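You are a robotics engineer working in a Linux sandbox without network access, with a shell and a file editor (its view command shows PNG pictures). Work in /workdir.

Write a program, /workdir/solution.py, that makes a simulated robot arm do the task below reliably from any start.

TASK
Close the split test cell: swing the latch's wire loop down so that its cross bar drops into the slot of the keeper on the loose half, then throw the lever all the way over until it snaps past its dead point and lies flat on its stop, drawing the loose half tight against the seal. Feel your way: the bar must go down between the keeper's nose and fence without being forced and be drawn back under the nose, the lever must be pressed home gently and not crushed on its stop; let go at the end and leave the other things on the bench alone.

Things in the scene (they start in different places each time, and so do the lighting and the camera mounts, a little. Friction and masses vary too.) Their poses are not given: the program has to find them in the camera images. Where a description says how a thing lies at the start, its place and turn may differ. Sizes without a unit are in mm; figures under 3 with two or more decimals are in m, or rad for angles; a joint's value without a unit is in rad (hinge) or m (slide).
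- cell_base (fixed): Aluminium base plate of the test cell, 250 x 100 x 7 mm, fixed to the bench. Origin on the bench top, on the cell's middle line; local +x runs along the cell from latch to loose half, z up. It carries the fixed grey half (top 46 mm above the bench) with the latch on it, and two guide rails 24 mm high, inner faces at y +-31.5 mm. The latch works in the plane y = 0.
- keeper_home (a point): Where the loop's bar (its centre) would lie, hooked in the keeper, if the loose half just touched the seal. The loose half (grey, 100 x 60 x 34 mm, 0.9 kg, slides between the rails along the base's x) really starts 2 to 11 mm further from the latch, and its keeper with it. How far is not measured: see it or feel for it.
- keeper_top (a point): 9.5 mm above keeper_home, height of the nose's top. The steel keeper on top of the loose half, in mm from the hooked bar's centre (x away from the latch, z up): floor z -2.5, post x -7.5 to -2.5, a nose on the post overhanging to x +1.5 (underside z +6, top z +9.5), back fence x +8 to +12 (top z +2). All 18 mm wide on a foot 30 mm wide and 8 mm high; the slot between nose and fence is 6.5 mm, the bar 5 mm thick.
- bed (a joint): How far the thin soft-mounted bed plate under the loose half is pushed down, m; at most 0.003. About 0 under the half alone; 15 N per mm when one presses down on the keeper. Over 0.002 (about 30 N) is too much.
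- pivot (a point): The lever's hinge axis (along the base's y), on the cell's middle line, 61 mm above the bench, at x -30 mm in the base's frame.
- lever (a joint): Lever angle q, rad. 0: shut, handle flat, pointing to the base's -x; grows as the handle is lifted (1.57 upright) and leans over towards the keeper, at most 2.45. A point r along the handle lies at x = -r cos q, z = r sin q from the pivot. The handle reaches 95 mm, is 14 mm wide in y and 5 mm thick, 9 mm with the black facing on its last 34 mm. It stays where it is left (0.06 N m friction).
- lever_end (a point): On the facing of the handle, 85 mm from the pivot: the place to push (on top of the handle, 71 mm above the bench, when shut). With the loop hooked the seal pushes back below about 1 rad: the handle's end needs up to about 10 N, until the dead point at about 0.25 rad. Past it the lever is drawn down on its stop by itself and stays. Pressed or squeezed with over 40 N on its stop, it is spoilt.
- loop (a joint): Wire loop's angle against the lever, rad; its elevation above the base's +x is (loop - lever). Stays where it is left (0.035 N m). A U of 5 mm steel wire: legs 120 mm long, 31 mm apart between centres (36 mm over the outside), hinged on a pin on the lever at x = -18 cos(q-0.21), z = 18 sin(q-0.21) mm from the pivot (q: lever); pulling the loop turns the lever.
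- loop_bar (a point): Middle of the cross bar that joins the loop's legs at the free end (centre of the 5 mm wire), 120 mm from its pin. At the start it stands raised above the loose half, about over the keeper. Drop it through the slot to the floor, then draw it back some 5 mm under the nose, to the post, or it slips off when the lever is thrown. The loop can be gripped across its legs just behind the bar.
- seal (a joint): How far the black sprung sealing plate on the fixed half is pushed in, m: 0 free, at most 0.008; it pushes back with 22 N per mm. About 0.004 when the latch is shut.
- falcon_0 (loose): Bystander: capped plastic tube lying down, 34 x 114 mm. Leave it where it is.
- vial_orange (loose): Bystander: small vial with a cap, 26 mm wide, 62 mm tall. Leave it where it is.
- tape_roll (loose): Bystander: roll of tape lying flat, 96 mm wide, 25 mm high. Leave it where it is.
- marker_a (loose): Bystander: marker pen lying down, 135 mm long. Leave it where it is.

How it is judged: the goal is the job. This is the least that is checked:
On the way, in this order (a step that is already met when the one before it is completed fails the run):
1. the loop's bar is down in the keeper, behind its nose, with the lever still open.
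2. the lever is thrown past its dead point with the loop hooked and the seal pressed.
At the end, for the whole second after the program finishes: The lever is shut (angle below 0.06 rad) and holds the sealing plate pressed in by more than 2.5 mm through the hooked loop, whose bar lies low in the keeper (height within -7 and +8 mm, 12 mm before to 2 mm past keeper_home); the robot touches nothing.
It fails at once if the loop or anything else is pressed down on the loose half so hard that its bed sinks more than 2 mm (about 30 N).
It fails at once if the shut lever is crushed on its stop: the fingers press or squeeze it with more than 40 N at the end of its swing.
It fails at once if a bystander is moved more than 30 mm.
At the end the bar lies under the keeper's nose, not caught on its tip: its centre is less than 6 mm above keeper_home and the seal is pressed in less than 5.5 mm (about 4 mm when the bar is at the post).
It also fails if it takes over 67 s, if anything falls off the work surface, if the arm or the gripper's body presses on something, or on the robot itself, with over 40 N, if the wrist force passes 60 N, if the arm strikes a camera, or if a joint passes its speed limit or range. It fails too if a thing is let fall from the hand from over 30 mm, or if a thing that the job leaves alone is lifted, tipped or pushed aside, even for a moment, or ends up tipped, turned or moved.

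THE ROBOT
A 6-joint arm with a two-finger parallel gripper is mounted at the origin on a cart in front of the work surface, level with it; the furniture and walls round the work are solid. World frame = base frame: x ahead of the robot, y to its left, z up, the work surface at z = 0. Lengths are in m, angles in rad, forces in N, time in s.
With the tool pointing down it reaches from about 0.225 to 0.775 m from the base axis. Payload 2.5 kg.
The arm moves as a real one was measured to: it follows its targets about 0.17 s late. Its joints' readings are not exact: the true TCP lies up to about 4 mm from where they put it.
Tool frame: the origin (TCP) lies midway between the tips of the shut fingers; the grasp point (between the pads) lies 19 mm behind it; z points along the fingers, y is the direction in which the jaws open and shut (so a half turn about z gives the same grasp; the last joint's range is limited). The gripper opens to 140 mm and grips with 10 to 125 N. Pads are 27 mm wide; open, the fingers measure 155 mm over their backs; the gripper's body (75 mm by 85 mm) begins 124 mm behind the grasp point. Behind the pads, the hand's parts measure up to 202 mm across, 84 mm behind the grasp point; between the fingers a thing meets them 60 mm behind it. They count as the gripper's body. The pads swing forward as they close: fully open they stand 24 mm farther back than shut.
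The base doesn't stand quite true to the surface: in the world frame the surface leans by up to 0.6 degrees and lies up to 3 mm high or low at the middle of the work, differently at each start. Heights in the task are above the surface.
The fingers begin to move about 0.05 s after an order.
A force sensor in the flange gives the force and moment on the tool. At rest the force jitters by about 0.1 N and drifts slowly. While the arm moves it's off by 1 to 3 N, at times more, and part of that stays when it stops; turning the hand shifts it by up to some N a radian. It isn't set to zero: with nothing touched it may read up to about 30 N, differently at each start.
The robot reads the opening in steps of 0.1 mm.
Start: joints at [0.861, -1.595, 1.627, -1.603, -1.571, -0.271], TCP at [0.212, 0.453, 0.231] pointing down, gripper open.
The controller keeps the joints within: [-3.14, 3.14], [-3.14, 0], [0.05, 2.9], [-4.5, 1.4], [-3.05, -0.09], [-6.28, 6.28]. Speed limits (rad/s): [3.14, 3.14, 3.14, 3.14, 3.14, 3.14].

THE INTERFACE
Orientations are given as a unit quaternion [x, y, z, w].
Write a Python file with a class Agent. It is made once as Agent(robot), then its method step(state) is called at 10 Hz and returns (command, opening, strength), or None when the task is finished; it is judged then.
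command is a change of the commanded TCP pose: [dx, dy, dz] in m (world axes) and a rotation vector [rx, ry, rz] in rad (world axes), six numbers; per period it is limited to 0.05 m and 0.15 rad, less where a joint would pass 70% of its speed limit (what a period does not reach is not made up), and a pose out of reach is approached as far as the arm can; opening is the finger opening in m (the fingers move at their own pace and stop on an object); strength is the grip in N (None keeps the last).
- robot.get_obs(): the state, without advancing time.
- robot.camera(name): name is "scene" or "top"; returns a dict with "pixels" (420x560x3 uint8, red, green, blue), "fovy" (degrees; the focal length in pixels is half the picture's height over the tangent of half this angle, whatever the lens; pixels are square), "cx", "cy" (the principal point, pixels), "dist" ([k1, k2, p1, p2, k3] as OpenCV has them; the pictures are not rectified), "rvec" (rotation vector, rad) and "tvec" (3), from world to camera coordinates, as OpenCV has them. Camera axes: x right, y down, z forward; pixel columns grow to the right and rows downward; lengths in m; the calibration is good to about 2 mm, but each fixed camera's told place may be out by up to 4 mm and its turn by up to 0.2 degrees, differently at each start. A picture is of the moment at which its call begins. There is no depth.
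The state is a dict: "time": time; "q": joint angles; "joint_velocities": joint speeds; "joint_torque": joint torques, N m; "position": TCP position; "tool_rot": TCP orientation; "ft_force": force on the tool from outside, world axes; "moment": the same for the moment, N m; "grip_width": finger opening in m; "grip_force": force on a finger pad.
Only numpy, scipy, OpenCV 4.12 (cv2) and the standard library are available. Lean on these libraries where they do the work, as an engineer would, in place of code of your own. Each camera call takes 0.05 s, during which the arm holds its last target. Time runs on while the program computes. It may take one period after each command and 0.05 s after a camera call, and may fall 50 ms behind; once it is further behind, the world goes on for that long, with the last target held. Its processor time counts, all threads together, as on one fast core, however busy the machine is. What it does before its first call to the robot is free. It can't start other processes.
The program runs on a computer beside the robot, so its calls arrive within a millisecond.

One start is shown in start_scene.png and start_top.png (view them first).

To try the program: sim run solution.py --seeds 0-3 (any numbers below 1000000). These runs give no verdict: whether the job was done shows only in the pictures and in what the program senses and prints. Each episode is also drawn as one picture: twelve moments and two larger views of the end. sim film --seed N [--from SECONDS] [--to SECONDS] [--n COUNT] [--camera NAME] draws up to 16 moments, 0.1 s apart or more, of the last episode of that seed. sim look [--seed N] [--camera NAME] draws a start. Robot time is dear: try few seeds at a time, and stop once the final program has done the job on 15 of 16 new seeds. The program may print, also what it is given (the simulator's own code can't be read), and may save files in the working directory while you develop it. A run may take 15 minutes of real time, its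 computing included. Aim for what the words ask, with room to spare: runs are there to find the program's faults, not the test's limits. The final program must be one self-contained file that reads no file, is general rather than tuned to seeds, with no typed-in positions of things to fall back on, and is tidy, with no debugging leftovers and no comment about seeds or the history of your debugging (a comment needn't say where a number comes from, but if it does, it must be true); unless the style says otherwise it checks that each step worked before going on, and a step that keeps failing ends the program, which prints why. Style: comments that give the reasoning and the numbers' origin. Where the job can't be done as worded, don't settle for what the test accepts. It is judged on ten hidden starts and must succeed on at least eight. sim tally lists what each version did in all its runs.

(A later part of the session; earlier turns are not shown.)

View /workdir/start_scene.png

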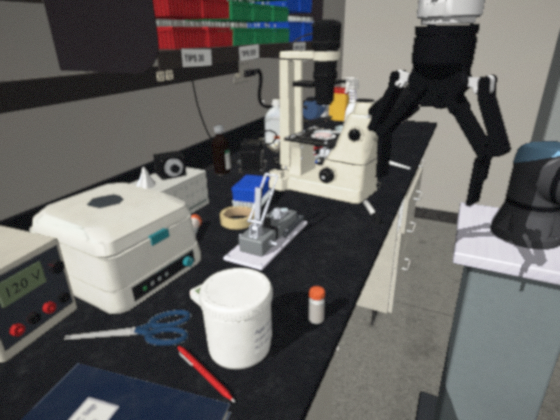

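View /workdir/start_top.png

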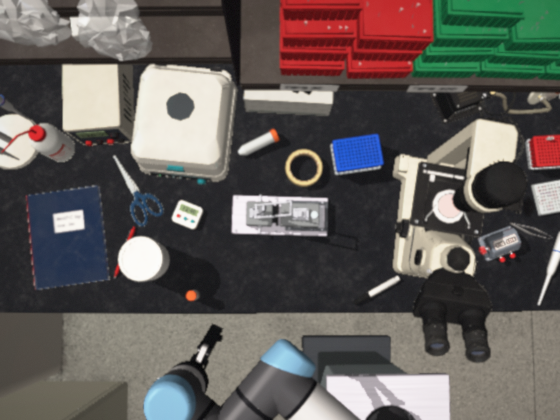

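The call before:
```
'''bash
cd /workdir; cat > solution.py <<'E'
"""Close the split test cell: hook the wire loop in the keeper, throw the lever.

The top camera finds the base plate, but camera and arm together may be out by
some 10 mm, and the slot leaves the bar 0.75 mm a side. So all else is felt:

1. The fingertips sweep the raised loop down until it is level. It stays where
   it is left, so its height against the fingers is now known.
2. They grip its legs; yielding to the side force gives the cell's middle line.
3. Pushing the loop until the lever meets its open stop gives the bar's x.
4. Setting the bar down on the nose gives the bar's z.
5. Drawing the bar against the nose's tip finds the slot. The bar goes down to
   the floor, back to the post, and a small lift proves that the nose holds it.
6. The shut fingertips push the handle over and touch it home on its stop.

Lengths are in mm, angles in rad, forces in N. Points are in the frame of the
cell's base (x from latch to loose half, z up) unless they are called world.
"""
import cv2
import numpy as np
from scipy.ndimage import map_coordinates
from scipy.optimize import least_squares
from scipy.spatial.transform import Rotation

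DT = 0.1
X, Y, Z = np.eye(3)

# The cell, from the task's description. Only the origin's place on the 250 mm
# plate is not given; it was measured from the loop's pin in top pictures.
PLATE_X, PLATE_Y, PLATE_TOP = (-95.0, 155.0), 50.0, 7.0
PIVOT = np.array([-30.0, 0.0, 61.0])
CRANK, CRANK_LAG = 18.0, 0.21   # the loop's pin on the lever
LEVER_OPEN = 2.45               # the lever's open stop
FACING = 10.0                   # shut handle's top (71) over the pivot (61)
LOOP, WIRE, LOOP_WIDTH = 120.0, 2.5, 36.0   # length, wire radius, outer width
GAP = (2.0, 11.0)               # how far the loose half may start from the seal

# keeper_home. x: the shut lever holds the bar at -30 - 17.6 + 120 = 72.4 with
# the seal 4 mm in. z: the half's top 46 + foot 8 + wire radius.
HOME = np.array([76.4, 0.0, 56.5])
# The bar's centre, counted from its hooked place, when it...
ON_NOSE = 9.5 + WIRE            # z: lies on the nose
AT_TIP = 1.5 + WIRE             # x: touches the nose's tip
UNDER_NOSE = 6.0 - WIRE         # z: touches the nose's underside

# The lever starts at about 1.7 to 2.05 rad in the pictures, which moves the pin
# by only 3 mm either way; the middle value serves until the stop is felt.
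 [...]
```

```bash
cd /workdir; python3 pl.py 0 throw withdraw
```

```text
seed 0: ran (33.58 s, 0.23 s of it while the program computed)
  peaks (forces smoothed over 0.04 s; joint_speed as a share of its limit): {'wrist_N': 26.89, 'joint_speed': 0.15}
  printed:
    floor [ 4.89908873 -0.07037952  0.14632479]
    Stopped: met 26 N while drawing the bar back.
    log 0
seed 0 drawn, picture: /workdir/pics/film_14_0.png
1 run
feel_open_/probe  10.7 c  67.0 -4.6  74.3  0.03 p  66.5 -4.6  74.2 f   0.6  0.3 -0.4 w 33.7 g 33 b 15.53 25.99
feel_open_/probe  10.8 c  67.6 -4.6  74.3  0.03 p  66.6 -4.6  74.3 f   0.6  0.3 -0.4 w 33.7 g 33 b 14.98 26.02
feel_open_/probe  10.9 c  68.2 -4.6  74.3  0.03 p  66.7 -4.6  74.3 f  -1.9  0.4 -0.1 w 33.7 g 33 b 15.01 26.07
feel_open_/probe  11.0 c  68.8 -4.6  74.2  0.03 p  66.9 -4.6  74.4 f  -5.1  1.0 -0.9 w 33.7 g 33 b 15.01 26.16
feel_open_/probe  11.1 c  69.5 -4.6  74.2  0.03 p  67.3 -4.6  74.4 f  -4.7  0.9 -1.5 w 33.7 g 33 b 15.44 26.20
feel_open_/probe  11.2 c  70.1 -4.6  74.2  0.04 p  67.9 -4.6  74.4 f  -5.0  0.6 -1.6 w 33.7 g 33 b 16.00 26.21
feel_open_/probe  11.3 c  70.7 -4.6  74.1  0.04 p  68.5 -4.6  74.3 f  -4.7  0.4 -1.6 w 33.7 g 33 b 16.61 26.23
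feel_open_/probe  11.4 c  71.3 -4.6  74.1  0.04 p  69.1 -4.6  74.3 f  -4.8 -0.1 -1.4 w 33.7 g 33 b 17.20 26.23
feel_open_/probe  11.5 c  71.9 -4.6  74.1  0.04 p  69.7 -4.6  74.3 f  -5.2  0.2 -1.9 w 33.7 g 33 b 17.78 26.24
feel_open_/probe  11.6 c  72.5 -4.6  74.0  0.04 p  70.3 -4.6  74.2 f  -5.4  0.5 -1.5 w 33.7 g 33 b 18.37 26.25
feel_open_/probe  11.7 c  73.2 -4.6  73.9  0.04 p  70.9 -4.6  74.2 f  -5.6  0.6 -0.7 w 33.7 g 33 b 18.95 26.26
feel_open_/probe  11.8 c  73.8 -4.6  73.9  0.05 p  71.5 -4.7  74.1 f  -5.6  1.0 -1.1 w 33.7 g 33 b 19.52 26.26
feel_open_/probe  11.9 c  74.4 -4.6  73.8  0.05 p  72.1 -4.7  74.1 f  -5.3  0.4 -1.3 w 33.7 g 33 b 20.14 26.26
feel_open_/probe  12.0 c  75.0 -4.6  73.7  0.05 p  72.8 -4.7  74.0 f  -5.7  0.9 -1.1 w 33.7 g 33 b 20.72 26.27
feel_open_/probe  12.1 c  75.7 -4.6  73.6  0.06 p  73.4 -4.7  74.0 f  -5.5  0.5 -1.0 w 33.7 g 33 b 21.33 26.29
feel_open_/probe  12.2 c  76.3 -4.6  73.5  0.06 p  74.0 -4.7  73.9 f  -5.8  0.4 -1.2 w 33.7 g 33 b 21.90 26.30
feel_open_/probe  12.3 c  76.9 -4.6  73.5  0.06 p  74.6 -4.7  73.8 f  -5.8  0.0 -1.1 w 33.7 g 33 b 22.49 26.31
feel_open_/probe  12.4 c  77.5 -4.6  73.5  0.06 p  75.2 -4.7  73.7 f  -6.3 -0.5 -0.6 w 33.7 g 33 b 23.06 26.29
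feel_open_/probe  12.5 c  78.1 -4.6  73.5  0.06 p  75.8 -4.6  73.7 f  -6.4  0.3 -0.6 w 33.7 g 33 b 23.67 26.22
feel_open_/probe  12.6 c  78.7 -4.6  73.5  0.06 p  76.4 -4.6  73.6 f  -6.9  0.9 -1.3 w 33.7 g 33 b 24.25 26.18
feel_open_/probe  12.7 c  79.3 -4.6  73.5  0.06 p  76.9 -4.6  73.6 f  -9.2  1.0 -2.0 w 33.7 g 33 b 24.58 26.19
feel_open_/probe  12.8 c  79.9 -4.6  73.5  0.06 p  77.0 -4.6  73.7 f -12.8  1.2 -2.0 w 33.7 g 33 b 24.58 26.26
feel_open_/rest   12.9 c  79.9 -4.6  73.5  0.06 p  77.1 -4.6  73.8 f -16.6  1.5 -2.4 w 33.7 g 33 b 24.55 26.33
feel_open_/rest   13.0 c  79.9 -4.6  73.5  0.06 p  77.2 -4.6  73.9 f -19.2  1.7 -2.7 w 33.7 g 33 b 24.56 26.41
feel_nose/place   13.1 c  79.7 -4.6  73.5  0.06 p  77.3 -4.6  73.9 f -20.4  2.1 -2.8 w 33.7 g 33 b 24.55 26.45
feel_nose/place   13.2 c  79.0 -4.6  73.3  0.06 p  77.3 -4.6  73.9 f -20.7  2.0 -3.1 w 33.7 g 32 b 24.51 26.45
feel_nose/place   13.3 c  77.8 -4.6  73.1  0.06 p  77.2 -4.7  73.9 f -18.9  1.8 -2.3 w 33.7 g 33 b 24.49 26.39
feel_nose/place   13.4 c  76.3 -4.6  73.0  0.05 p  77.0 -4.6  73.8 f -16.0  1.4 -2.1 w 33.7 g 33 b 24.45 26.25
feel_nose/place   13.5 c  74.3 -4.6  72.9  0.04 p  76.8 -4.6  73.5 f -10.2  0.2 -1.3 w 33.7 g 33 b 24.49 25.87
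feel_nose/place   13.6 c  72.1 -4.6  72.8  0.03 p  76.5 -4.6  73.2 f  -1.7  0.3 -0.6 w 33.7 g 33 b 24.62 25.19
feel_nose/place   13.7 c  69.7 -4.6  72.6  0.02 p  76.0 -4.6  72.8 f   8.2  0.3 -0.8 w 33.7 g 33 b 24.63 24.53
feel_nose/place   13.8 c  67.2 -4.6  72.3  0.01 p  74.5 -4.6  72.6 f   8.5 -0.1 -0.3 w 33.7 g 33 b 23.22 24.01
feel_nose/place   13.9 c  64.8 -4.6  71.9  0.00 p  72.2 -4.6  72.4 f   8.1 -0.8 -0.1 w 33.7 g 33 b 20.96 23.66
feel_nose/place   14.0 c  62.5 -4.6  71.5  0.00 p  69.7 -4.6  72.2 f   7.8 -1.3  1.2 w 33.7 g 33 b 18.53 23.32
feel_nose/place   14.1 c  60.4 -4.6  71.1  0.00 p  67.2 -4.6  71.9 f   7.1 -1.2  1.0 w 33.7 g 33 b 15.98 22.96
feel_nose/place   14.2 c  58.6 -4.6  70.6  0.00 p  64.8 -4.6  71.5 f   6.9 -1.0  1.2 w 33.7 g 33 b 13.59 22.59
feel_nose/place   14.3 c  57.1 -4.6  70.3  0.01 p  62.5 -4.7  71.2 f   6.6 -1.4  0.9 w 33.7 g 33 b 11.31 22.25
feel_nose/place   14.4 c  56.0 -4.6  69.9  0.01 p  60.5 -4.7  70.7 f   6.7 -1.0  0.9 w 33.7 g 33 b  9.28 21.91
feel_nose/place   14.5 c  55.3 -4.6  69.7  0.01 p  58.8 -4.7  70.4 f   6.1 -1.2  1.3 w 33.7 g 33 b  7.50 21.60
feel_nose/place   14.6 c  55.0 -4.6  69.7  0.01 p  57.4 -4.7  70.0 f   5.4 -1.2  0.5 w 33.7 g 33 b  6.08 21.33
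feel_nose/place   14.7 c  55.0 -4.6  69.7  0.01 p  56.4 -4.7  69.8 f   5.1 -1.5  0.6 w 33.7 g 33 b  5.10 21.10
feel_nose/place   14.8 c  55.0 -4.6  69.7  0.01 p  55.9 -4.7  69.6 f   5.0 -1.3  0.9 w 33.7 g 33 b  4.56 20.97
feel_nose/place   14.9 c  55.0 -4.6  69.7  0.01 p  55.7 -4.7  69.6 f   5.2 -1.1  0.6 w 33.7 g 33 b  4.37 20.92
feel_nose/place   15.0 c  54.8 -4.6  69.6  0.01 p  55.6 -4.7  69.6 f   5.0 -1.1  0.8 w 33.7 g 33 b  4.29 20.92
feel_nose/place   15.1 c  54.5 -4.6  69.6  0.02 p  55.6 -4.7  69.6 f   4.8 -1.4  0.9 w 33.7 g 33 b  4.24 20.94
feel_nose/place   15.2 c  54.3 -4.6  69.6  0.02 p  55.5 -4.7  69.6 f   5.0 -1.4  1.0 w 33.7 g 33 b  4.10 20.96
feel_nose/place   15.3 c  54.2 -4.6  69.5  0.02 p  55.2 -4.7  69.5 f   5.1 -1.0  1.0 w 33.7 g 33 b  3.87 20.96
feel_nose/probe   15.4 c  54.2 -4.6  69.5  0.02 p  55.0 -4.7  69.5 f   5.6 -1.5  0.8 w 33.7 g 33 b  3.66 20.94
feel_nose/probe   15.5 c  54.2 -4.6  69.5  0.02 p  54.9 -4.7  69.5 f   5.2 -1.6  1.1 w 33.7 g 33 b  3.49 20.92
feel_nose/probe   15.6 c  54.2 -4.6  69.2  0.02 p  54.8 -4.7  69.5 f   5.3 -1.1  0.8 w 33.7 g 33 b  3.42 20.91
feel_nose/probe   15.7 c  54.2 -4.6  68.9  0.01 p  54.8 -4.7  69.4 f   4.9 -0.6  1.0 w 33.7 g 33 b  3.41 20.81
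feel_nose/probe   15.8 c  54.1 -4.6  68.6  0.01 p  54.7 -4.7  69.3 f   4.8 -0.6  0.8 w 33.7 g 33 b  3.40 20.55
feel_nose/probe   15.9 c  54.1 -4.6  68.3  0.01 p  54.7 -4.7  69.0 f   4.9 -0.9  0.8 w 33.7 g 33 b  3.40 20.19
feel_nose/probe   16.0 c  54.1 -4.6  68.0  0.00 p  54.7 -4.7  68.7 f   4.0 -1.2  0.9 w 33.7 g 33 b  3.37 19.81
feel_nose/probe   16.1 c  54.1 -4.6  67.6 -0.00 p  54.6 -4.7  68.4 f   4.5 -1.0  1.0 w 33.7 g 33 b  3.37 19.42
feel_nose/probe   16.2 c  54.0 -4.6  67.3 -0.00 p  54.6 -4.7  68.1 f   4.4 -1.2  1.1 w 33.7 g 33 b  3.36 19.02
feel_nose/probe   16.3 c  54.0 -4.6  67.0 -0.01 p  54.6 -4.7  67.7 f   4.1 -1.6  1.0 w 33.7 g 33 b  3.33 18.62
feel_nose/probe   16.4 c  54.0 -4.6  66.7 -0.01 p  54.5 -4.7  67.4 f   4.3 -1.6  1.7 w 33.7 g 33 b  3.33 18.22
feel_nose/probe   16.5 c  54.0 -4.6  66.4 -0.01 p  54.5 -4.7  67.1 f   4.0 -0.8  1.2 w 33.7 g 33 b  3.30 17.82
feel_nose/probe   16.6 c  53.9 -4.6  66.1 -0.02 p  54.5 -4.7  66.8 f   3.6 -1.0  1.4 w 33.7 g 33 b  3.27 17.43
feel_nose/probe   16.7 c  53.9 -4.6  65.7 -0.02 p  54.4 -4.7  66.5 f   3.4 -1.5  1.0 w 33.7 g 33 b  3.25 17.03
feel_nose/probe   16.8 c  53.9 -4.6  65.4 -0.02 p  54.4 -4.7  66.2 f   3.5 -1.2  1.0 w 33.7 g 33 b  3.23 16.63
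feel_nose/probe   16.9 c  53.9 -4.6  65.1 -0.03 p  54.3 -4.7  65.9 f   3.2 -0.4  1.4 w 33.7 g 33 b  3.20 16.23
feel_nose/probe   17.0 c  53.8 -4.6  64.8 -0.03 p  54.3 -4.7  65.5 f   3.0 -0.3  1.6 w 33.7 g 33 b  3.17 15.84
feel_nose/probe   17.1 c  53.8 -4.6  64.5 -0.04 p  54.3 -4.7  65.2 f   3.0 -0.6  2.0 w 33.7 g 33 b  3.16 15.44
feel_nose/probe   17.2 c  53.8 -4.6  64.2 -0.04 p  54.2 -4.7  64.9 f   2.9 -0.9  1.5 w 33.7 g 33 b  3.13 15.04
feel_nose/probe   17.3 c  53.8 -4.6  63.9 -0.04 p  54.2 -4.7  64.6 f   2.5 -0.7  1.5 w 33.7 g 33 b  3.09 14.64
feel_nose/probe   17.4 c  53.8 -4.6  63.5 -0.05 p  54.1 -4.7  64.3 f   3.0 -0.2  1.4 w 33.7 g 33 b  3.09 14.25
feel_nose/probe   17.5 c  53.7 -4.6  63.2 -0.05 p  54.1 -4.6  64.0 f   3.5 -1.2  2.4 w 33.7 g 33 b  3.08 13.90
enter_slot/move   17.6 c  53.8 -4.6  63.5 -0.05 p  54.0 -4.6  63.9 f   3.8 -2.1  4.5 w 33.7 g 33 b  3.06 13.62
enter_slot/move   17.7 c  53.8 -4.6  64.3 -0.04 p  54.0 -4.6  63.7 f   3.9 -3.1  5.8 w 33.7 g 33 b  3.01 11.93
enter_slot/move   17.8 c  53.9 -4.6  65.0 -0.03 p  54.0 -4.6  63.8 f   3.6 -2.8  4.7 w 33.7 g 33 b  2.96 12.20
enter_slot/move   17.9 c  53.9 -4.6  65.3 -0.03 p  54.0 -4.7  64.1 f   2.4 -1.8  1.0 w 33.7 g 33 b  2.90 12.70
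enter_slot/place  18.0 c  54.2 -4.6  65.3 -0.03 p  54.1 -4.7  64.5 f   2.1 -1.2  0.6 w 33.7 g 33 b  2.89 13.24
enter_slot/place  18.1 c  55.2 -4.6  65.5 -0.03 p  54.1 -4.7  64.9 f   1.3 -0.4  0.4 w 33.7 g 33 b  2.89 13.61
enter_slot/place  18.2 c  56.8 -4.6  65.7 -0.04 p  54.2 -4.7  65.2 f  -0.8  0.0 -0.2 w 33.7 g 33 b  2.93 13.71
enter_slot/place  18.3 c  58.9 -4.6  65.9 -0.05 p  54.4 -4.7  65.5 f  -6.1  0.8 -1.1 w 33.7 g 33 b  2.97 13.80
enter_slot/place  18.4 c  61.1 -4.6  66.0 -0.05 p  55.2 -4.7  65.8 f  -8.0  0.9 -0.6 w 33.7 g 33 b  3.81 13.89
enter_slot/place  18.5 c  63.4 -4.6  66.0 -0.06 p  57.0 -4.7  65.9 f  -6.9  0.5 -0.8 w 33.7 g 33 b  5.65 13.94
enter_slot/place  18.6 c  65.5 -4.6  66.0 -0.06 p  59.1 -4.7  66.1 f  -6.9  0.2 -0.0 w 33.7 g 33 b  7.78 14.04
enter_slot/place  18.7 c  67.2 -4.6  66.0 -0.06 p  61.4 -4.6  66.2 f  -6.9 -0.5 -0.2 w 33.7 g 33 b 10.02 14.16
enter_slot/place  18.8 c  68.2 -4.6  66.0 -0.05 p  63.5 -4.6  66.2 f  -6.7  0.0 -0.1 w 33.7 g 33 b 12.18 14.23
enter_slot/place  18.9 c  68.6 -4.6  65.9 -0.05 p  65.4 -4.6  66.2 f  -5.9  1.1 -0.1 w 33.7 g 33 b 14.07 14.25
enter_slot/place  19.0 c  68.6 -4.6  65.9 -0.05 p  66.7 -4.6  66.2 f  -5.2  1.2 -0.6 w 33.7 g 33 b 15.45 14.24
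enter_slot/place  19.1 c  68.6 -4.6  65.9 -0.05 p  67.5 -4.6  66.2 f  -5.1  1.0 -0.4 w 33.7 g 33 b 16.23 14.21
enter_slot/place  19.2 c  68.6 -4.6  65.9 -0.05 p  67.8 -4.6  66.1 f  -4.9  0.8 -0.0 w 33.7 g 33 b 16.56 14.18
enter_slot/place  19.3 c  68.9 -4.6  65.9 -0.05 p  67.9 -4.6  66.1 f  -5.3  0.7 -0.3 w 33.7 g 33 b 16.65 14.17
enter_slot/place  19.4 c  69.2 -4.6  65.9 -0.05 p  68.0 -4.6  66.1 f  -5.6  0.6 -0.2 w 33.7 g 33 b 16.69 14.19
enter_slot/place  19.5 c  69.4 -4.6  65.9 -0.05 p  68.2 -4.6  66.1 f  -5.6  0.8 -0.9 w 33.7 g 33 b 16.86 14.19
enter_slot/place  19.6 c  69.5 -4.6  65.9 -0.05 p  68.4 -4.6  66.1 f  -5.9  1.3 -0.4 w 33.7 g 33 b 17.08 14.20
enter_slot/move   19.7 c  69.5 -4.6  65.7 -0.05 p  68.7 -4.6  66.1 f  -5.9  0.9 -0.1 w 33.7 g 33 b 17.32 14.19
enter_slot/move   19.8 c  69.5 -4.6  65.2 -0.06 p  68.8 -4.6  66.1 f  -6.2  1.4  0.2 w 33.7 g 33 b 17.48 14.13
enter_slot/move   19.9 c  69.5 -4.6  64.4 -0.07 p  68.9 -4.6  65.9 f  -5.8  0.6  0.1 w 33.7 g 33 b 17.59 13.86
enter_slot/move   20.0 c  69.4 -4.6  63.5 -0.08 p  68.9 -4.6  65.6 f  -5.2  0.6  0.3 w 33.7 g 33 b 17.66 13.28
enter_slot/move   20.1 c  69.4 -4.6  62.6 -0.08 p  68.9 -4.6  64.9 f  -5.7  0.3  0.0 w 33.7 g 33 b 17.69 12.43
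enter_slot/move   20.2 c  69.3 -4.6  61.8 -0.09 p  68.9 -4.6  64.1 f  -5.1  0.7  0.3 w 33.7 g 33 b 17.76 11.38
enter_slot/move   20.3 c  69.3 -4.6  61.3 -0.10 p  68.9 -4.6  63.3 f  -3.9  0.1  0.4 w 33.7 g 33 b 17.83 10.30
enter_slot/move   20.4 c  69.3 -4.6  61.1 -0.10 p  68.8 -4.6  62.5 f  -4.2  0.8  0.4 w 33.7 g 33 b 17.81  9.42
enter_slot/rest   20.5 c  69.3 -4.6  61.1 -0.10 p  68.8 -4.6  61.9 f  -4.5  1.3  0.2 w 33.7 g 33 b 17.79  8.74
enter_slot/rest   20.6 c  69.3 -4.6  61.1 -0.10 p  68.8 -4.6  61.5 f  -4.9  1.2  0.5 w 33.7 g 33 b 17.76  8.38
enter_slot/rest   20.7 c  69.3 -4.6  61.1 -0.10 p  68.8 -4.6  61.4 f  -4.4  1.5  0.6 w 33.7 g 33 b 17.77  8.25
enter_slot/draw   20.8 c  68.9 -4.6  61.2 -0.10 p  68.8 -4.6  61.4 f  -4.5  1.1  0.3 w 33.7 g 33 b 17.77  8.21
enter_slot/draw   20.9 c  68.5 -4.6  61.2 -0.10 p  68.8 -4.6  61.3 f  -4.0  1.1  0.7 w 33.7 g 33 b 17.77  8.16
enter_slot/draw   21.0 c  68.1 -4.6  61.2 -0.10 p  68.7 -4.6  61.3 f  -2.3  0.9  0.9 w 33.7 g 33 b 17.76  8.10
enter_slot/draw   21.1 c  67.7 -4.6  61.2 -0.10 p  68.6 -4.6  61.2 f  -0.5  0.7  0.6 w 33.7 g 33 b 17.71  8.03
enter_slot/draw   21.2 c  67.3 -4.6  61.3 -0.10 p  68.4 -4.6  61.2 f   0.9  0.2  0.6 w 33.7 g 33 b 17.65  7.94
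enter_slot/draw   21.3 c  66.9 -4.6  61.3 -0.10 p  68.3 -4.6  61.1 f   3.0  0.1  0.7 w 33.7 g 33 b 17.63  7.85
enter_slot/draw   21.4 c  66.5 -4.6  61.3 -0.11 p  68.2 -4.6  61.0 f   5.4  0.1  0.2 w 33.7 g 33 b 17.61  7.76
enter_slot/draw   21.5 c  66.1 -4.6  61.3 -0.11 p  68.0 -4.6  61.0 f   5.9 -0.1  0.4 w 33.7 g 33 b 17.40  7.70
enter_slot/draw   21.6 c  65.7 -4.6  61.3 -0.11 p  67.6 -4.6  61.0 f   6.0 -0.2 -0.2 w 33.7 g 33 b 17.00  7.70
enter_slot/draw   21.7 c  65.3 -4.6  61.3 -0.11 p  67.2 -4.6  61.0 f   5.8  0.0 -0.4 w 33.7 g 33 b 16.58  7.71
enter_slot/draw   21.8 c  64.9 -4.6  61.3 -0.11 p  66.7 -4.6  61.0 f   5.6  0.2  0.2 w 33.7 g 33 b 16.16  7.72
enter_slot/draw   21.9 c  64.5 -4.6  61.3 -0.11 p  66.3 -4.6  61.0 f   5.9 -0.2  1.0 w 33.7 g 33 b 15.76  7.72
enter_slot/draw   22.0 c  64.1 -4.6  61.3 -0.11 p  65.9 -4.6  61.1 f   5.9 -0.5  0.5 w 33.7 g 33 b 15.35  7.73
enter_slot/draw   22.1 c  63.7 -4.6  61.3 -0.11 p  65.7 -4.6  61.0 f   7.9 -0.7  1.4 w 33.7 g 33 b 15.16  7.71
enter_slot/draw   22.2 c  63.3 -4.6  61.3 -0.11 p  65.4 -4.6  61.0 f   8.6 -0.9  1.1 w 33.7 g 33 b 14.97  7.69
enter_slot/draw   22.3 c  62.9 -4.6  61.3 -0.11 p  65.0 -4.6  61.0 f   8.6 -0.9  1.2 w 33.7 g 33 b 14.56  7.69
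enter_slot/draw   22.4 c  62.5 -4.6  61.3 -0.11 p  64.6 -4.6  61.0 f   8.5 -0.9  1.5 w 33.7 g 33 b 14.14  7.71
enter_slot/draw   22.5 c  62.1 -4.6  61.3 -0.11 p  64.2 -4.6  61.0 f   8.8 -0.9  1.8 w 33.7 g 33 b 13.74  7.72
enter_slot/draw   22.6 c  61.7 -4.6  61.3 -0.11 p  63.8 -4.6  61.1 f   8.4 -0.8  1.5 w 33.7 g 33 b 13.33  7.73
enter_slot/draw   22.7 c  61.3 -4.6  61.3 -0.11 p  63.4 -4.6  61.1 f   8.5 -0.6  1.3 w 33.7 g 33 b 12.91  7.74
enter_slot/draw   22.8 c  60.9 -4.6  61.3 -0.11 p  63.0 -4.6  61.1 f   8.6 -0.5  1.1 w 33.7 g 33 b 12.50  7.74
enter_slot/draw   22.9 c  60.5 -4.6  61.3 -0.10 p  62.6 -4.6  61.0 f   8.0 -0.9  1.5 w 33.7 g 33 b 12.06  7.75
enter_slot/draw   23.0 c  60.1 -4.6  61.3 -0.10 p  62.1 -4.6  61.0 f   8.5 -0.9  1.7 w 33.7 g 33 b 11.67  7.76
enter_slot/draw   23.1 c  59.7 -4.6  61.2 -0.10 p  61.7 -4.6  61.0 f   8.7 -0.9  1.9 w 33.7 g 33 b 11.27  7.77
enter_slot/draw   23.2 c  59.3 -4.6  61.2 -0.10 p  61.3 -4.6  61.0 f   8.8 -1.4  1.8 w 33.7 g 33 b 10.85  7.78
enter_slot/draw   23.3 c  58.9 -4.6  61.2 -0.10 p  60.9 -4.6  61.0 f   8.7 -1.3  2.0 w 33.7 g 33 b 10.44  7.79
enter_slot/draw   23.4 c  58.5 -4.6  61.2 -0.10 p  60.5 -4.6  61.0 f   8.5 -1.1  1.8 w 33.7 g 33 b 10.02  7.80
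enter_slot/draw   23.5 c  58.1 -4.6  61.1 -0.10 p  60.1 -4.6  61.0 f   8.1 -1.0  2.1 w 33.7 g 33 b  9.59  7.81
enter_slot/draw   23.6 c  57.7 -4.6  61.1 -0.10 p  59.7 -4.6  61.0 f   8.1 -0.7  1.9 w 33.7 g 33 b  9.18  7.81
enter_slot/draw   23.7 c  57.3 -4.6  61.1 -0.10 p  59.3 -4.6  60.9 f   8.6 -1.6  2.8 w 33.7 g 33 b  8.78  7.83
enter_slot/draw   23.8 c  56.9 -4.6  61.0 -0.10 p  58.9 -4.6  60.9 f   8.4 -0.9  2.6 w 33.7 g 33 b  8.37  7.84
enter_slot/draw   23.9 c  56.5 -4.6  61.0 -0.09 p  58.5 -4.6  60.9 f   8.3 -1.2  1.9 w 33.7 g 33 b  7.95  7.85
enter_slot/draw   24.0 c  56.1 -4.6  61.0 -0.09 p  58.1 -4.6  60.9 f   8.4 -1.4  2.2 w 33.7 g 33 b  7.54  7.86
enter_slot/draw   24.1 c  55.7 -4.6  60.9 -0.09 p  57.7 -4.6  60.8 f   8.3 -0.9  1.8 w 33.7 g 33 b  7.12  7.87
enter_slot/draw   24.2 c  55.3 -4.6  60.9 -0.09 p  57.3 -4.7  60.8 f   8.2 -1.2  2.2 w 33.7 g 33 b  6.70  7.88
enter_slot/draw   24.3 c  54.9 -4.6  60.8 -0.09 p  56.9 -4.7  60.8 f   7.6 -0.8  2.3 w 33.7 g 33 b  6.27  7.88
enter_slot/draw   24.4 c  54.6 -4.6  60.8 -0.09 p  56.5 -4.7  60.7 f   9.5 -1.3  2.9 w 33.7 g 33 b  5.97  7.88
enter_slot/draw   24.5 c  54.2 -4.6  60.7 -0.08 p  56.3 -4.7  60.6 f  10.9 -1.8  3.2 w 33.7 g 33 b  5.82  7.86
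enter_slot/draw   24.6 c  53.8 -4.6  60.7 -0.08 p  56.1 -4.7  60.6 f  12.6 -2.2  5.0 w 33.7 g 33 b  5.70  7.84
enter_slot/draw   24.7 c  53.4 -4.6  60.6 -0.08 p  56.0 -4.7  60.5 f  14.4 -3.5  6.2 w 33.7 g 33 b  5.59  7.83
enter_slot/draw   24.8 c  53.0 -4.6  60.5 -0.08 p  55.8 -4.7  60.4 f  16.6 -4.4  7.0 w 33.7 g 33 b  5.49  7.82
enter_slot/draw   24.9 c  52.6 -4.6  60.4 -0.07 p  55.6 -4.7  60.3 f  18.3 -4.2  8.0 w 33.7 g 34 b  5.37  7.81
enter_slot/draw   25.0 c  52.2 -4.6  60.4 -0.07 p  55.5 -4.6  60.2 f  20.3 -4.2  8.1 w 33.7 g 34 b  5.29  7.78
enter_slot/draw   25.1 c  51.9 -4.6  60.3 -0.07 p  55.3 -4.6  60.1 f  21.4 -4.1  6.5 w 33.7 g 34 b  5.14  7.73
enter_slot/draw   25.2 c  51.5 -4.6  60.2 -0.06 p  55.1 -4.7  59.9 f  23.3 -4.0  6.8 w 33.7 g 34 b  5.01  7.66
enter_slot/place  25.3 c  52.6 -4.6  60.4 -0.07 p  54.8 -4.8  59.5 f  21.2 -0.7 -2.1 w 33.7 g 33 b  4.60  7.28
enter_slot/place  25.4 c  54.8 -4.6  60.8 -0.09 p  54.4 -4.8  59.2 f  17.6  0.8 -7.4 w 33.7 g 32 b  4.16  6.74
enter_slot/place  25.5 c  56.0 -4.6  61.0 -0.09 p  54.5 -4.9  59.2 f  12.3  2.1 -8.7 w 33.7 g 32 b  4.14  6.37
enter_slot/place  25.6 c  56.0 -4.6  61.0 -0.09 p  54.9 -5.0  59.5 f   2.3  3.8 -11.5 w 33.7 g 32 b  4.16  6.59
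enter_slot/place  25.7 c  56.0 -4.6  61.0 -0.09 p  55.7 -4.9  60.0 f   2.8  2.1 -7.1 w 33.7 g 32 b  4.96  7.01
enter_slot/place  25.8 c  56.0 -4.6  61.0 -0.09 p  56.1 -4.8  60.5 f   0.6  0.6 -1.1 w 33.7 g 33 b  5.27  7.58
enter_slot/probe  25.9 c  56.0 -4.6  61.0 -0.09 p  56.2 -4.8  60.6 f   0.2  0.7 -1.6 w 33.7 g 33 b  5.30  7.69
enter_slot/probe  26.0 c  56.0 -4.6  61.0 -0.09 p  56.2 -4.8  60.7 f  -0.0  0.8 -1.5 w 33.7 g 33 b  5.30  7.71
enter_slot/probe  26.1 c  56.0 -4.6  60.6 -0.10 p  56.2 -4.8  60.7 f  -0.0  0.7 -1.8 w 33.7 g 33 b  5.31  7.72
enter_slot/probe  26.2 c  55.9 -4.6  60.3 -0.10 p  56.2 -4.8  60.7 f   0.1  0.7 -1.0 w 33.7 g 33 b  5.33  7.61
enter_slot/probe  26.3 c  55.9 -4.6  60.0 -0.10 p  56.2 -4.8  60.6 f   0.7 -0.4  0.8 w 33.7 g 33 b  5.35  7.44
enter_slot/probe  26.4 c  55.9 -4.6  59.7 -0.11 p  56.1 -4.7  60.4 f   1.5 -0.5  0.6 w 33.7 g 33 b  5.38  7.14
enter_slot/probe  26.5 c  55.9 -4.6  59.4 -0.11 p  56.1 -4.7  60.1 f   1.0 -0.0  0.6 w 33.7 g 33 b  5.36  6.75
enter_slot/probe  26.6 c  55.9 -4.6  59.1 -0.11 p  56.1 -4.8  59.7 f   0.8 -0.1 -0.5 w 33.7 g 33 b  5.35  6.32
enter_slot/probe  26.7 c  55.9 -4.6  58.8 -0.12 p  56.1 -4.8  59.4 f   0.3  0.2 -1.4 w 33.7 g 33 b  5.32  5.88
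enter_slot/probe  26.8 c  55.9 -4.6  58.5 -0.12 p  56.1 -4.8  59.1 f   0.7  1.1 -1.2 w 33.7 g 33 b  5.32  5.47
enter_slot/probe  26.9 c  55.8 -4.6  58.2 -0.12 p  56.0 -4.8  58.8 f   0.2  0.4 -1.1 w 33.7 g 33 b  5.24  5.09
enter_slot/probe  27.0 c  55.8 -4.6  57.9 -0.13 p  55.9 -4.8  58.5 f  -0.2  0.5 -1.2 w 33.7 g 33 b  5.18  4.71
enter_slot/probe  27.1 c  55.8 -4.6  57.6 -0.13 p  55.9 -4.8  58.2 f  -0.9  1.0 -1.2 w 33.7 g 33 b  5.10  4.32
enter_slot/probe  27.2 c  55.8 -4.6  57.3 -0.13 p  55.8 -4.8  57.9 f  -1.4  1.1 -1.0 w 33.7 g 33 b  5.06  3.93
enter_slot/probe  27.3 c  55.8 -4.6  56.9 -0.14 p  55.8 -4.8  57.6 f  -1.8  1.1 -1.3 w 33.7 g 33 b  5.03  3.53
enter_slot/probe  27.4 c  55.8 -4.6  56.6 -0.14 p  55.8 -4.8  57.3 f  -1.8  1.1 -1.2 w 33.7 g 33 b  5.02  3.14
enter_slot/probe  27.5 c  55.8 -4.6  56.3 -0.15 p  55.7 -4.8  57.0 f  -2.0  0.8 -0.6 w 33.7 g 33 b  5.00  2.74
enter_slot/probe  27.6 c  55.7 -4.6  56.0 -0.15 p  55.7 -4.8  56.7 f  -2.2  1.1 -0.5 w 33.7 g 33 b  4.98  2.35
enter_slot/probe  27.7 c  55.7 -4.6  55.7 -0.15 p  55.7 -4.8  56.4 f  -2.1  0.8 -1.3 w 33.7 g 33 b  4.97  1.95
enter_slot/probe  27.8 c  55.7 -4.6  55.4 -0.16 p  55.7 -4.8  56.1 f  -2.4  0.6 -0.7 w 33.7 g 33 b  4.94  1.56
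enter_slot/probe  27.9 c  55.7 -4.6  55.1 -0.16 p  55.6 -4.8  55.8 f  -2.4  0.5 -1.0 w 33.7 g 33 b  4.93  1.16
enter_slot/probe  28.0 c  55.7 -4.6  54.8 -0.16 p  55.6 -4.8  55.5 f  -1.9  0.2 -0.7 w 33.7 g 33 b  4.93  0.76
enter_slot/probe  28.1 c  55.7 -4.6  54.5 -0.17 p  55.6 -4.8  55.2 f  -2.5  1.1  0.1 w 33.7 g 33 b  4.89  0.38
hook/move         28.2 c  55.7 -4.6  54.8 -0.16 p  55.5 -4.7  55.0 f  -1.3 -1.0  3.8 w 33.7 g 33 b  4.90  0.15
hook/move         28.3 c  55.7 -4.6  55.4 -0.16 p  55.5 -4.7  54.9 f  -1.0 -2.2  6.0 w 33.7 g 33 b  4.88  0.10
hook/move         28.4 c  55.7 -4.6  56.0 -0.15 p  55.5 -4.8  54.9 f  -1.5 -1.0  3.7 w 33.7 g 33 b  4.84  0.31
hook/move         28.5 c  55.8 -4.6  56.2 -0.15 p  55.6 -4.8  55.1 f  -2.4  0.5 -0.7 w 33.7 g 33 b  4.84  0.65
hook/draw         28.6 c  55.4 -4.6  56.2 -0.15 p  55.7 -4.8  55.5 f  -2.0  1.1 -2.0 w 33.7 g 33 b  4.94  1.09
hook/draw         28.7 c  55.0 -4.6  56.1 -0.14 p  55.7 -4.8  55.8 f  -1.4  0.7 -1.6 w 33.7 g 33 b  5.02  1.44
hook/draw         28.8 c  54.6 -4.6  56.1 -0.14 p  55.7 -4.8  55.8 f   0.2  0.6 -1.3 w 33.7 g 33 b  5.04  1.56
hook/draw         28.9 c  54.2 -4.6  56.0 -0.14 p  55.6 -4.8  55.8 f   2.9  0.2 -0.7 w 33.7 g 33 b  5.06  1.56
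hook/draw         29.0 c  53.8 -4.6  56.0 -0.14 p  55.5 -4.8  55.7 f   5.0  0.2 -0.7 w 33.7 g 33 b  5.04  1.51
hook/draw         29.1 c  53.4 -4.6  55.9 -0.14 p  55.3 -4.8  55.6 f   5.7 -0.2 -0.3 w 33.7 g 33 b  4.80  1.48
hook/draw         29.2 c  53.0 -4.6  55.9 -0.13 p  54.9 -4.8  55.6 f   6.1 -0.6 -0.6 w 33.7 g 33 b  4.42  1.49
hook/draw         29.3 c  52.6 -4.6  55.8 -0.13 p  54.5 -4.8  55.5 f   6.3 -0.1 -0.9 w 33.7 g 33 b  4.02  1.51
hook/draw         29.4 c  52.2 -4.6  55.7 -0.13 p  54.1 -4.8  55.5 f   6.3 -0.0 -0.7 w 33.7 g 33 b  3.62  1.52
hook/draw         29.5 c  51.8 -4.6  55.6 -0.12 p  53.7 -4.8  55.4 f   5.9 -0.0 -0.3 w 33.7 g 33 b  3.20  1.53
hook/draw         29.6 c  51.4 -4.6  55.6 -0.12 p  53.3 -4.8  55.4 f   5.9 -1.0 -0.4 w 33.7 g 33 b  2.78  1.55
hook/draw         29.7 c  51.1 -4.6  55.5 -0.12 p  52.9 -4.8  55.3 f   5.9 -0.4 -0.7 w 33.7 g 33 b  2.38  1.57
hook/draw         29.8 c  50.7 -4.6  55.4 -0.11 p  52.5 -4.8  55.2 f   5.5 -1.0 -0.1 w 33.7 g 33 b  1.95  1.59
hook/draw         29.9 c  50.3 -4.6  55.3 -0.11 p  52.2 -4.8  55.1 f   7.7 -1.2  1.0 w 33.7 g 33 b  1.74  1.60
hook/draw         30.0 c  49.9 -4.6  55.2 -0.11 p  52.1 -4.8  55.0 f  10.0 -1.5  3.1 w 33.7 g 33 b  1.71  1.60
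hook/draw         30.1 c  49.5 -4.6  55.0 -0.10 p  51.9 -4.7  55.0 f  12.8 -2.1  4.0 w 33.7 g 33 b  1.65  1.63
hook/draw         30.2 c  49.2 -4.6  54.9 -0.10 p  51.8 -4.7  54.9 f  14.9 -2.9  6.3 w 33.7 g 33 b  1.53  1.66
hook/draw         30.3 c  48.8 -4.6  54.8 -0.09 p  51.6 -4.7  54.8 f  16.5 -3.7  7.7 w 33.7 g 34 b  1.40  1.70
hook/draw         30.4 c  48.4 -4.6  54.6 -0.08 p  51.4 -4.7  54.7 f  18.7 -4.0  8.1 w 33.7 g 34 b  1.28  1.76
hook/draw         30.5 c  48.1 -4.6  54.4 -0.08 p  51.2 -4.6  54.6 f  20.9 -4.7 10.4 w 33.7 g 34 b  1.15  1.83
```

```text
withdraw/rest     30.6 c  48.1 -4.6  54.4 -0.08 p  51.1 -4.6  54.4 f  23.3 -5.1 10.9 w 33.7 g 34 b  1.05  1.86
withdraw/rest     30.7 c  48.1 -4.6  54.4 -0.08 p  49.2 -4.6  54.4 f  -1.2  0.2  1.6 w 43.6 g  0 b -1.77  1.88
withdraw/rest     30.8 c  48.1 -4.6  54.4 -0.08 p  48.2 -4.6  54.5 f  -0.6 -0.0  1.0 w 65.3 g  0 b -2.81  1.92
withdraw/move     30.9 c  48.1 -4.6  55.9 -0.08 p  48.1 -4.6  54.4 f   0.0 -0.1  1.2 w 66.0 g  0 b -2.89  1.87
withdraw/move     31.0 c  48.1 -4.6  60.1 -0.08 p  48.1 -4.7  54.5 f   0.3  0.2  0.8 w 66.0 g  0 b -2.87  0.48
withdraw/move     31.1 c  48.1 -4.6  66.8 -0.08 p  48.1 -4.7  55.5 f   0.2  0.0  0.2 w 66.0 g  0 b -2.85 -2.76
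withdraw/move     31.2 c  48.1 -4.6  75.1 -0.08 p  48.1 -4.7  58.5 f  -0.3  0.2 -0.3 w 66.0 g  0 b -2.87 -6.42
withdraw/move     31.3 c  48.1 -4.6  84.4 -0.08 p  48.1 -4.7  63.8 f  -1.1  0.3 -1.1 w 66.0 g  0 b -2.91 -9.54
withdraw/move     31.4 c  48.1 -4.6  93.7 -0.08 p  48.1 -4.7  70.9 f  -0.7 -0.3 -0.8 w 66.0 g  0 b -2.92 -11.63
withdraw/move     31.5 c  48.1 -4.6 102.0 -0.08 p  48.0 -4.6  79.4 f  -0.1 -0.4  0.5 w 66.0 g  0 b -2.92 -12.41
withdraw/move     31.6 c  48.1 -4.6 108.7 -0.08 p  48.0 -4.5  88.4 f  -0.1 -0.5 -0.5 w 66.0 g  0 b -2.94 -11.81
withdraw/move     31.7 c  48.1 -4.6 112.9 -0.08 p  48.0 -4.5  97.0 f  -0.8  0.2 -0.3 w 66.0 g  0 b -2.98 -9.88
withdraw/move     31.8 c  48.1 -4.6 114.4 -0.08 p  48.0 -4.5 104.3 f  -0.8  0.4 -0.1 w 66.0 g  0 b -2.99 -6.79
withdraw/rest     31.9 c  48.1 -4.6 114.4 -0.08 p  48.0 -4.5 109.7 f  -0.4  0.2 -0.4 w 66.0 g  0 b -2.97 -2.86
withdraw/rest     32.0 c  48.1 -4.6 114.4 -0.08 p  48.0 -4.5 112.7 f  -0.5  0.2 -0.1 w 66.0 g  0 b -2.96  0.16
withdraw/rest     32.1 c  48.1 -4.6 114.4 -0.08 p  48.0 -4.6 113.9 f  -0.6  0.2 -0.3 w 66.0 g  0 b -2.95  1.34
```

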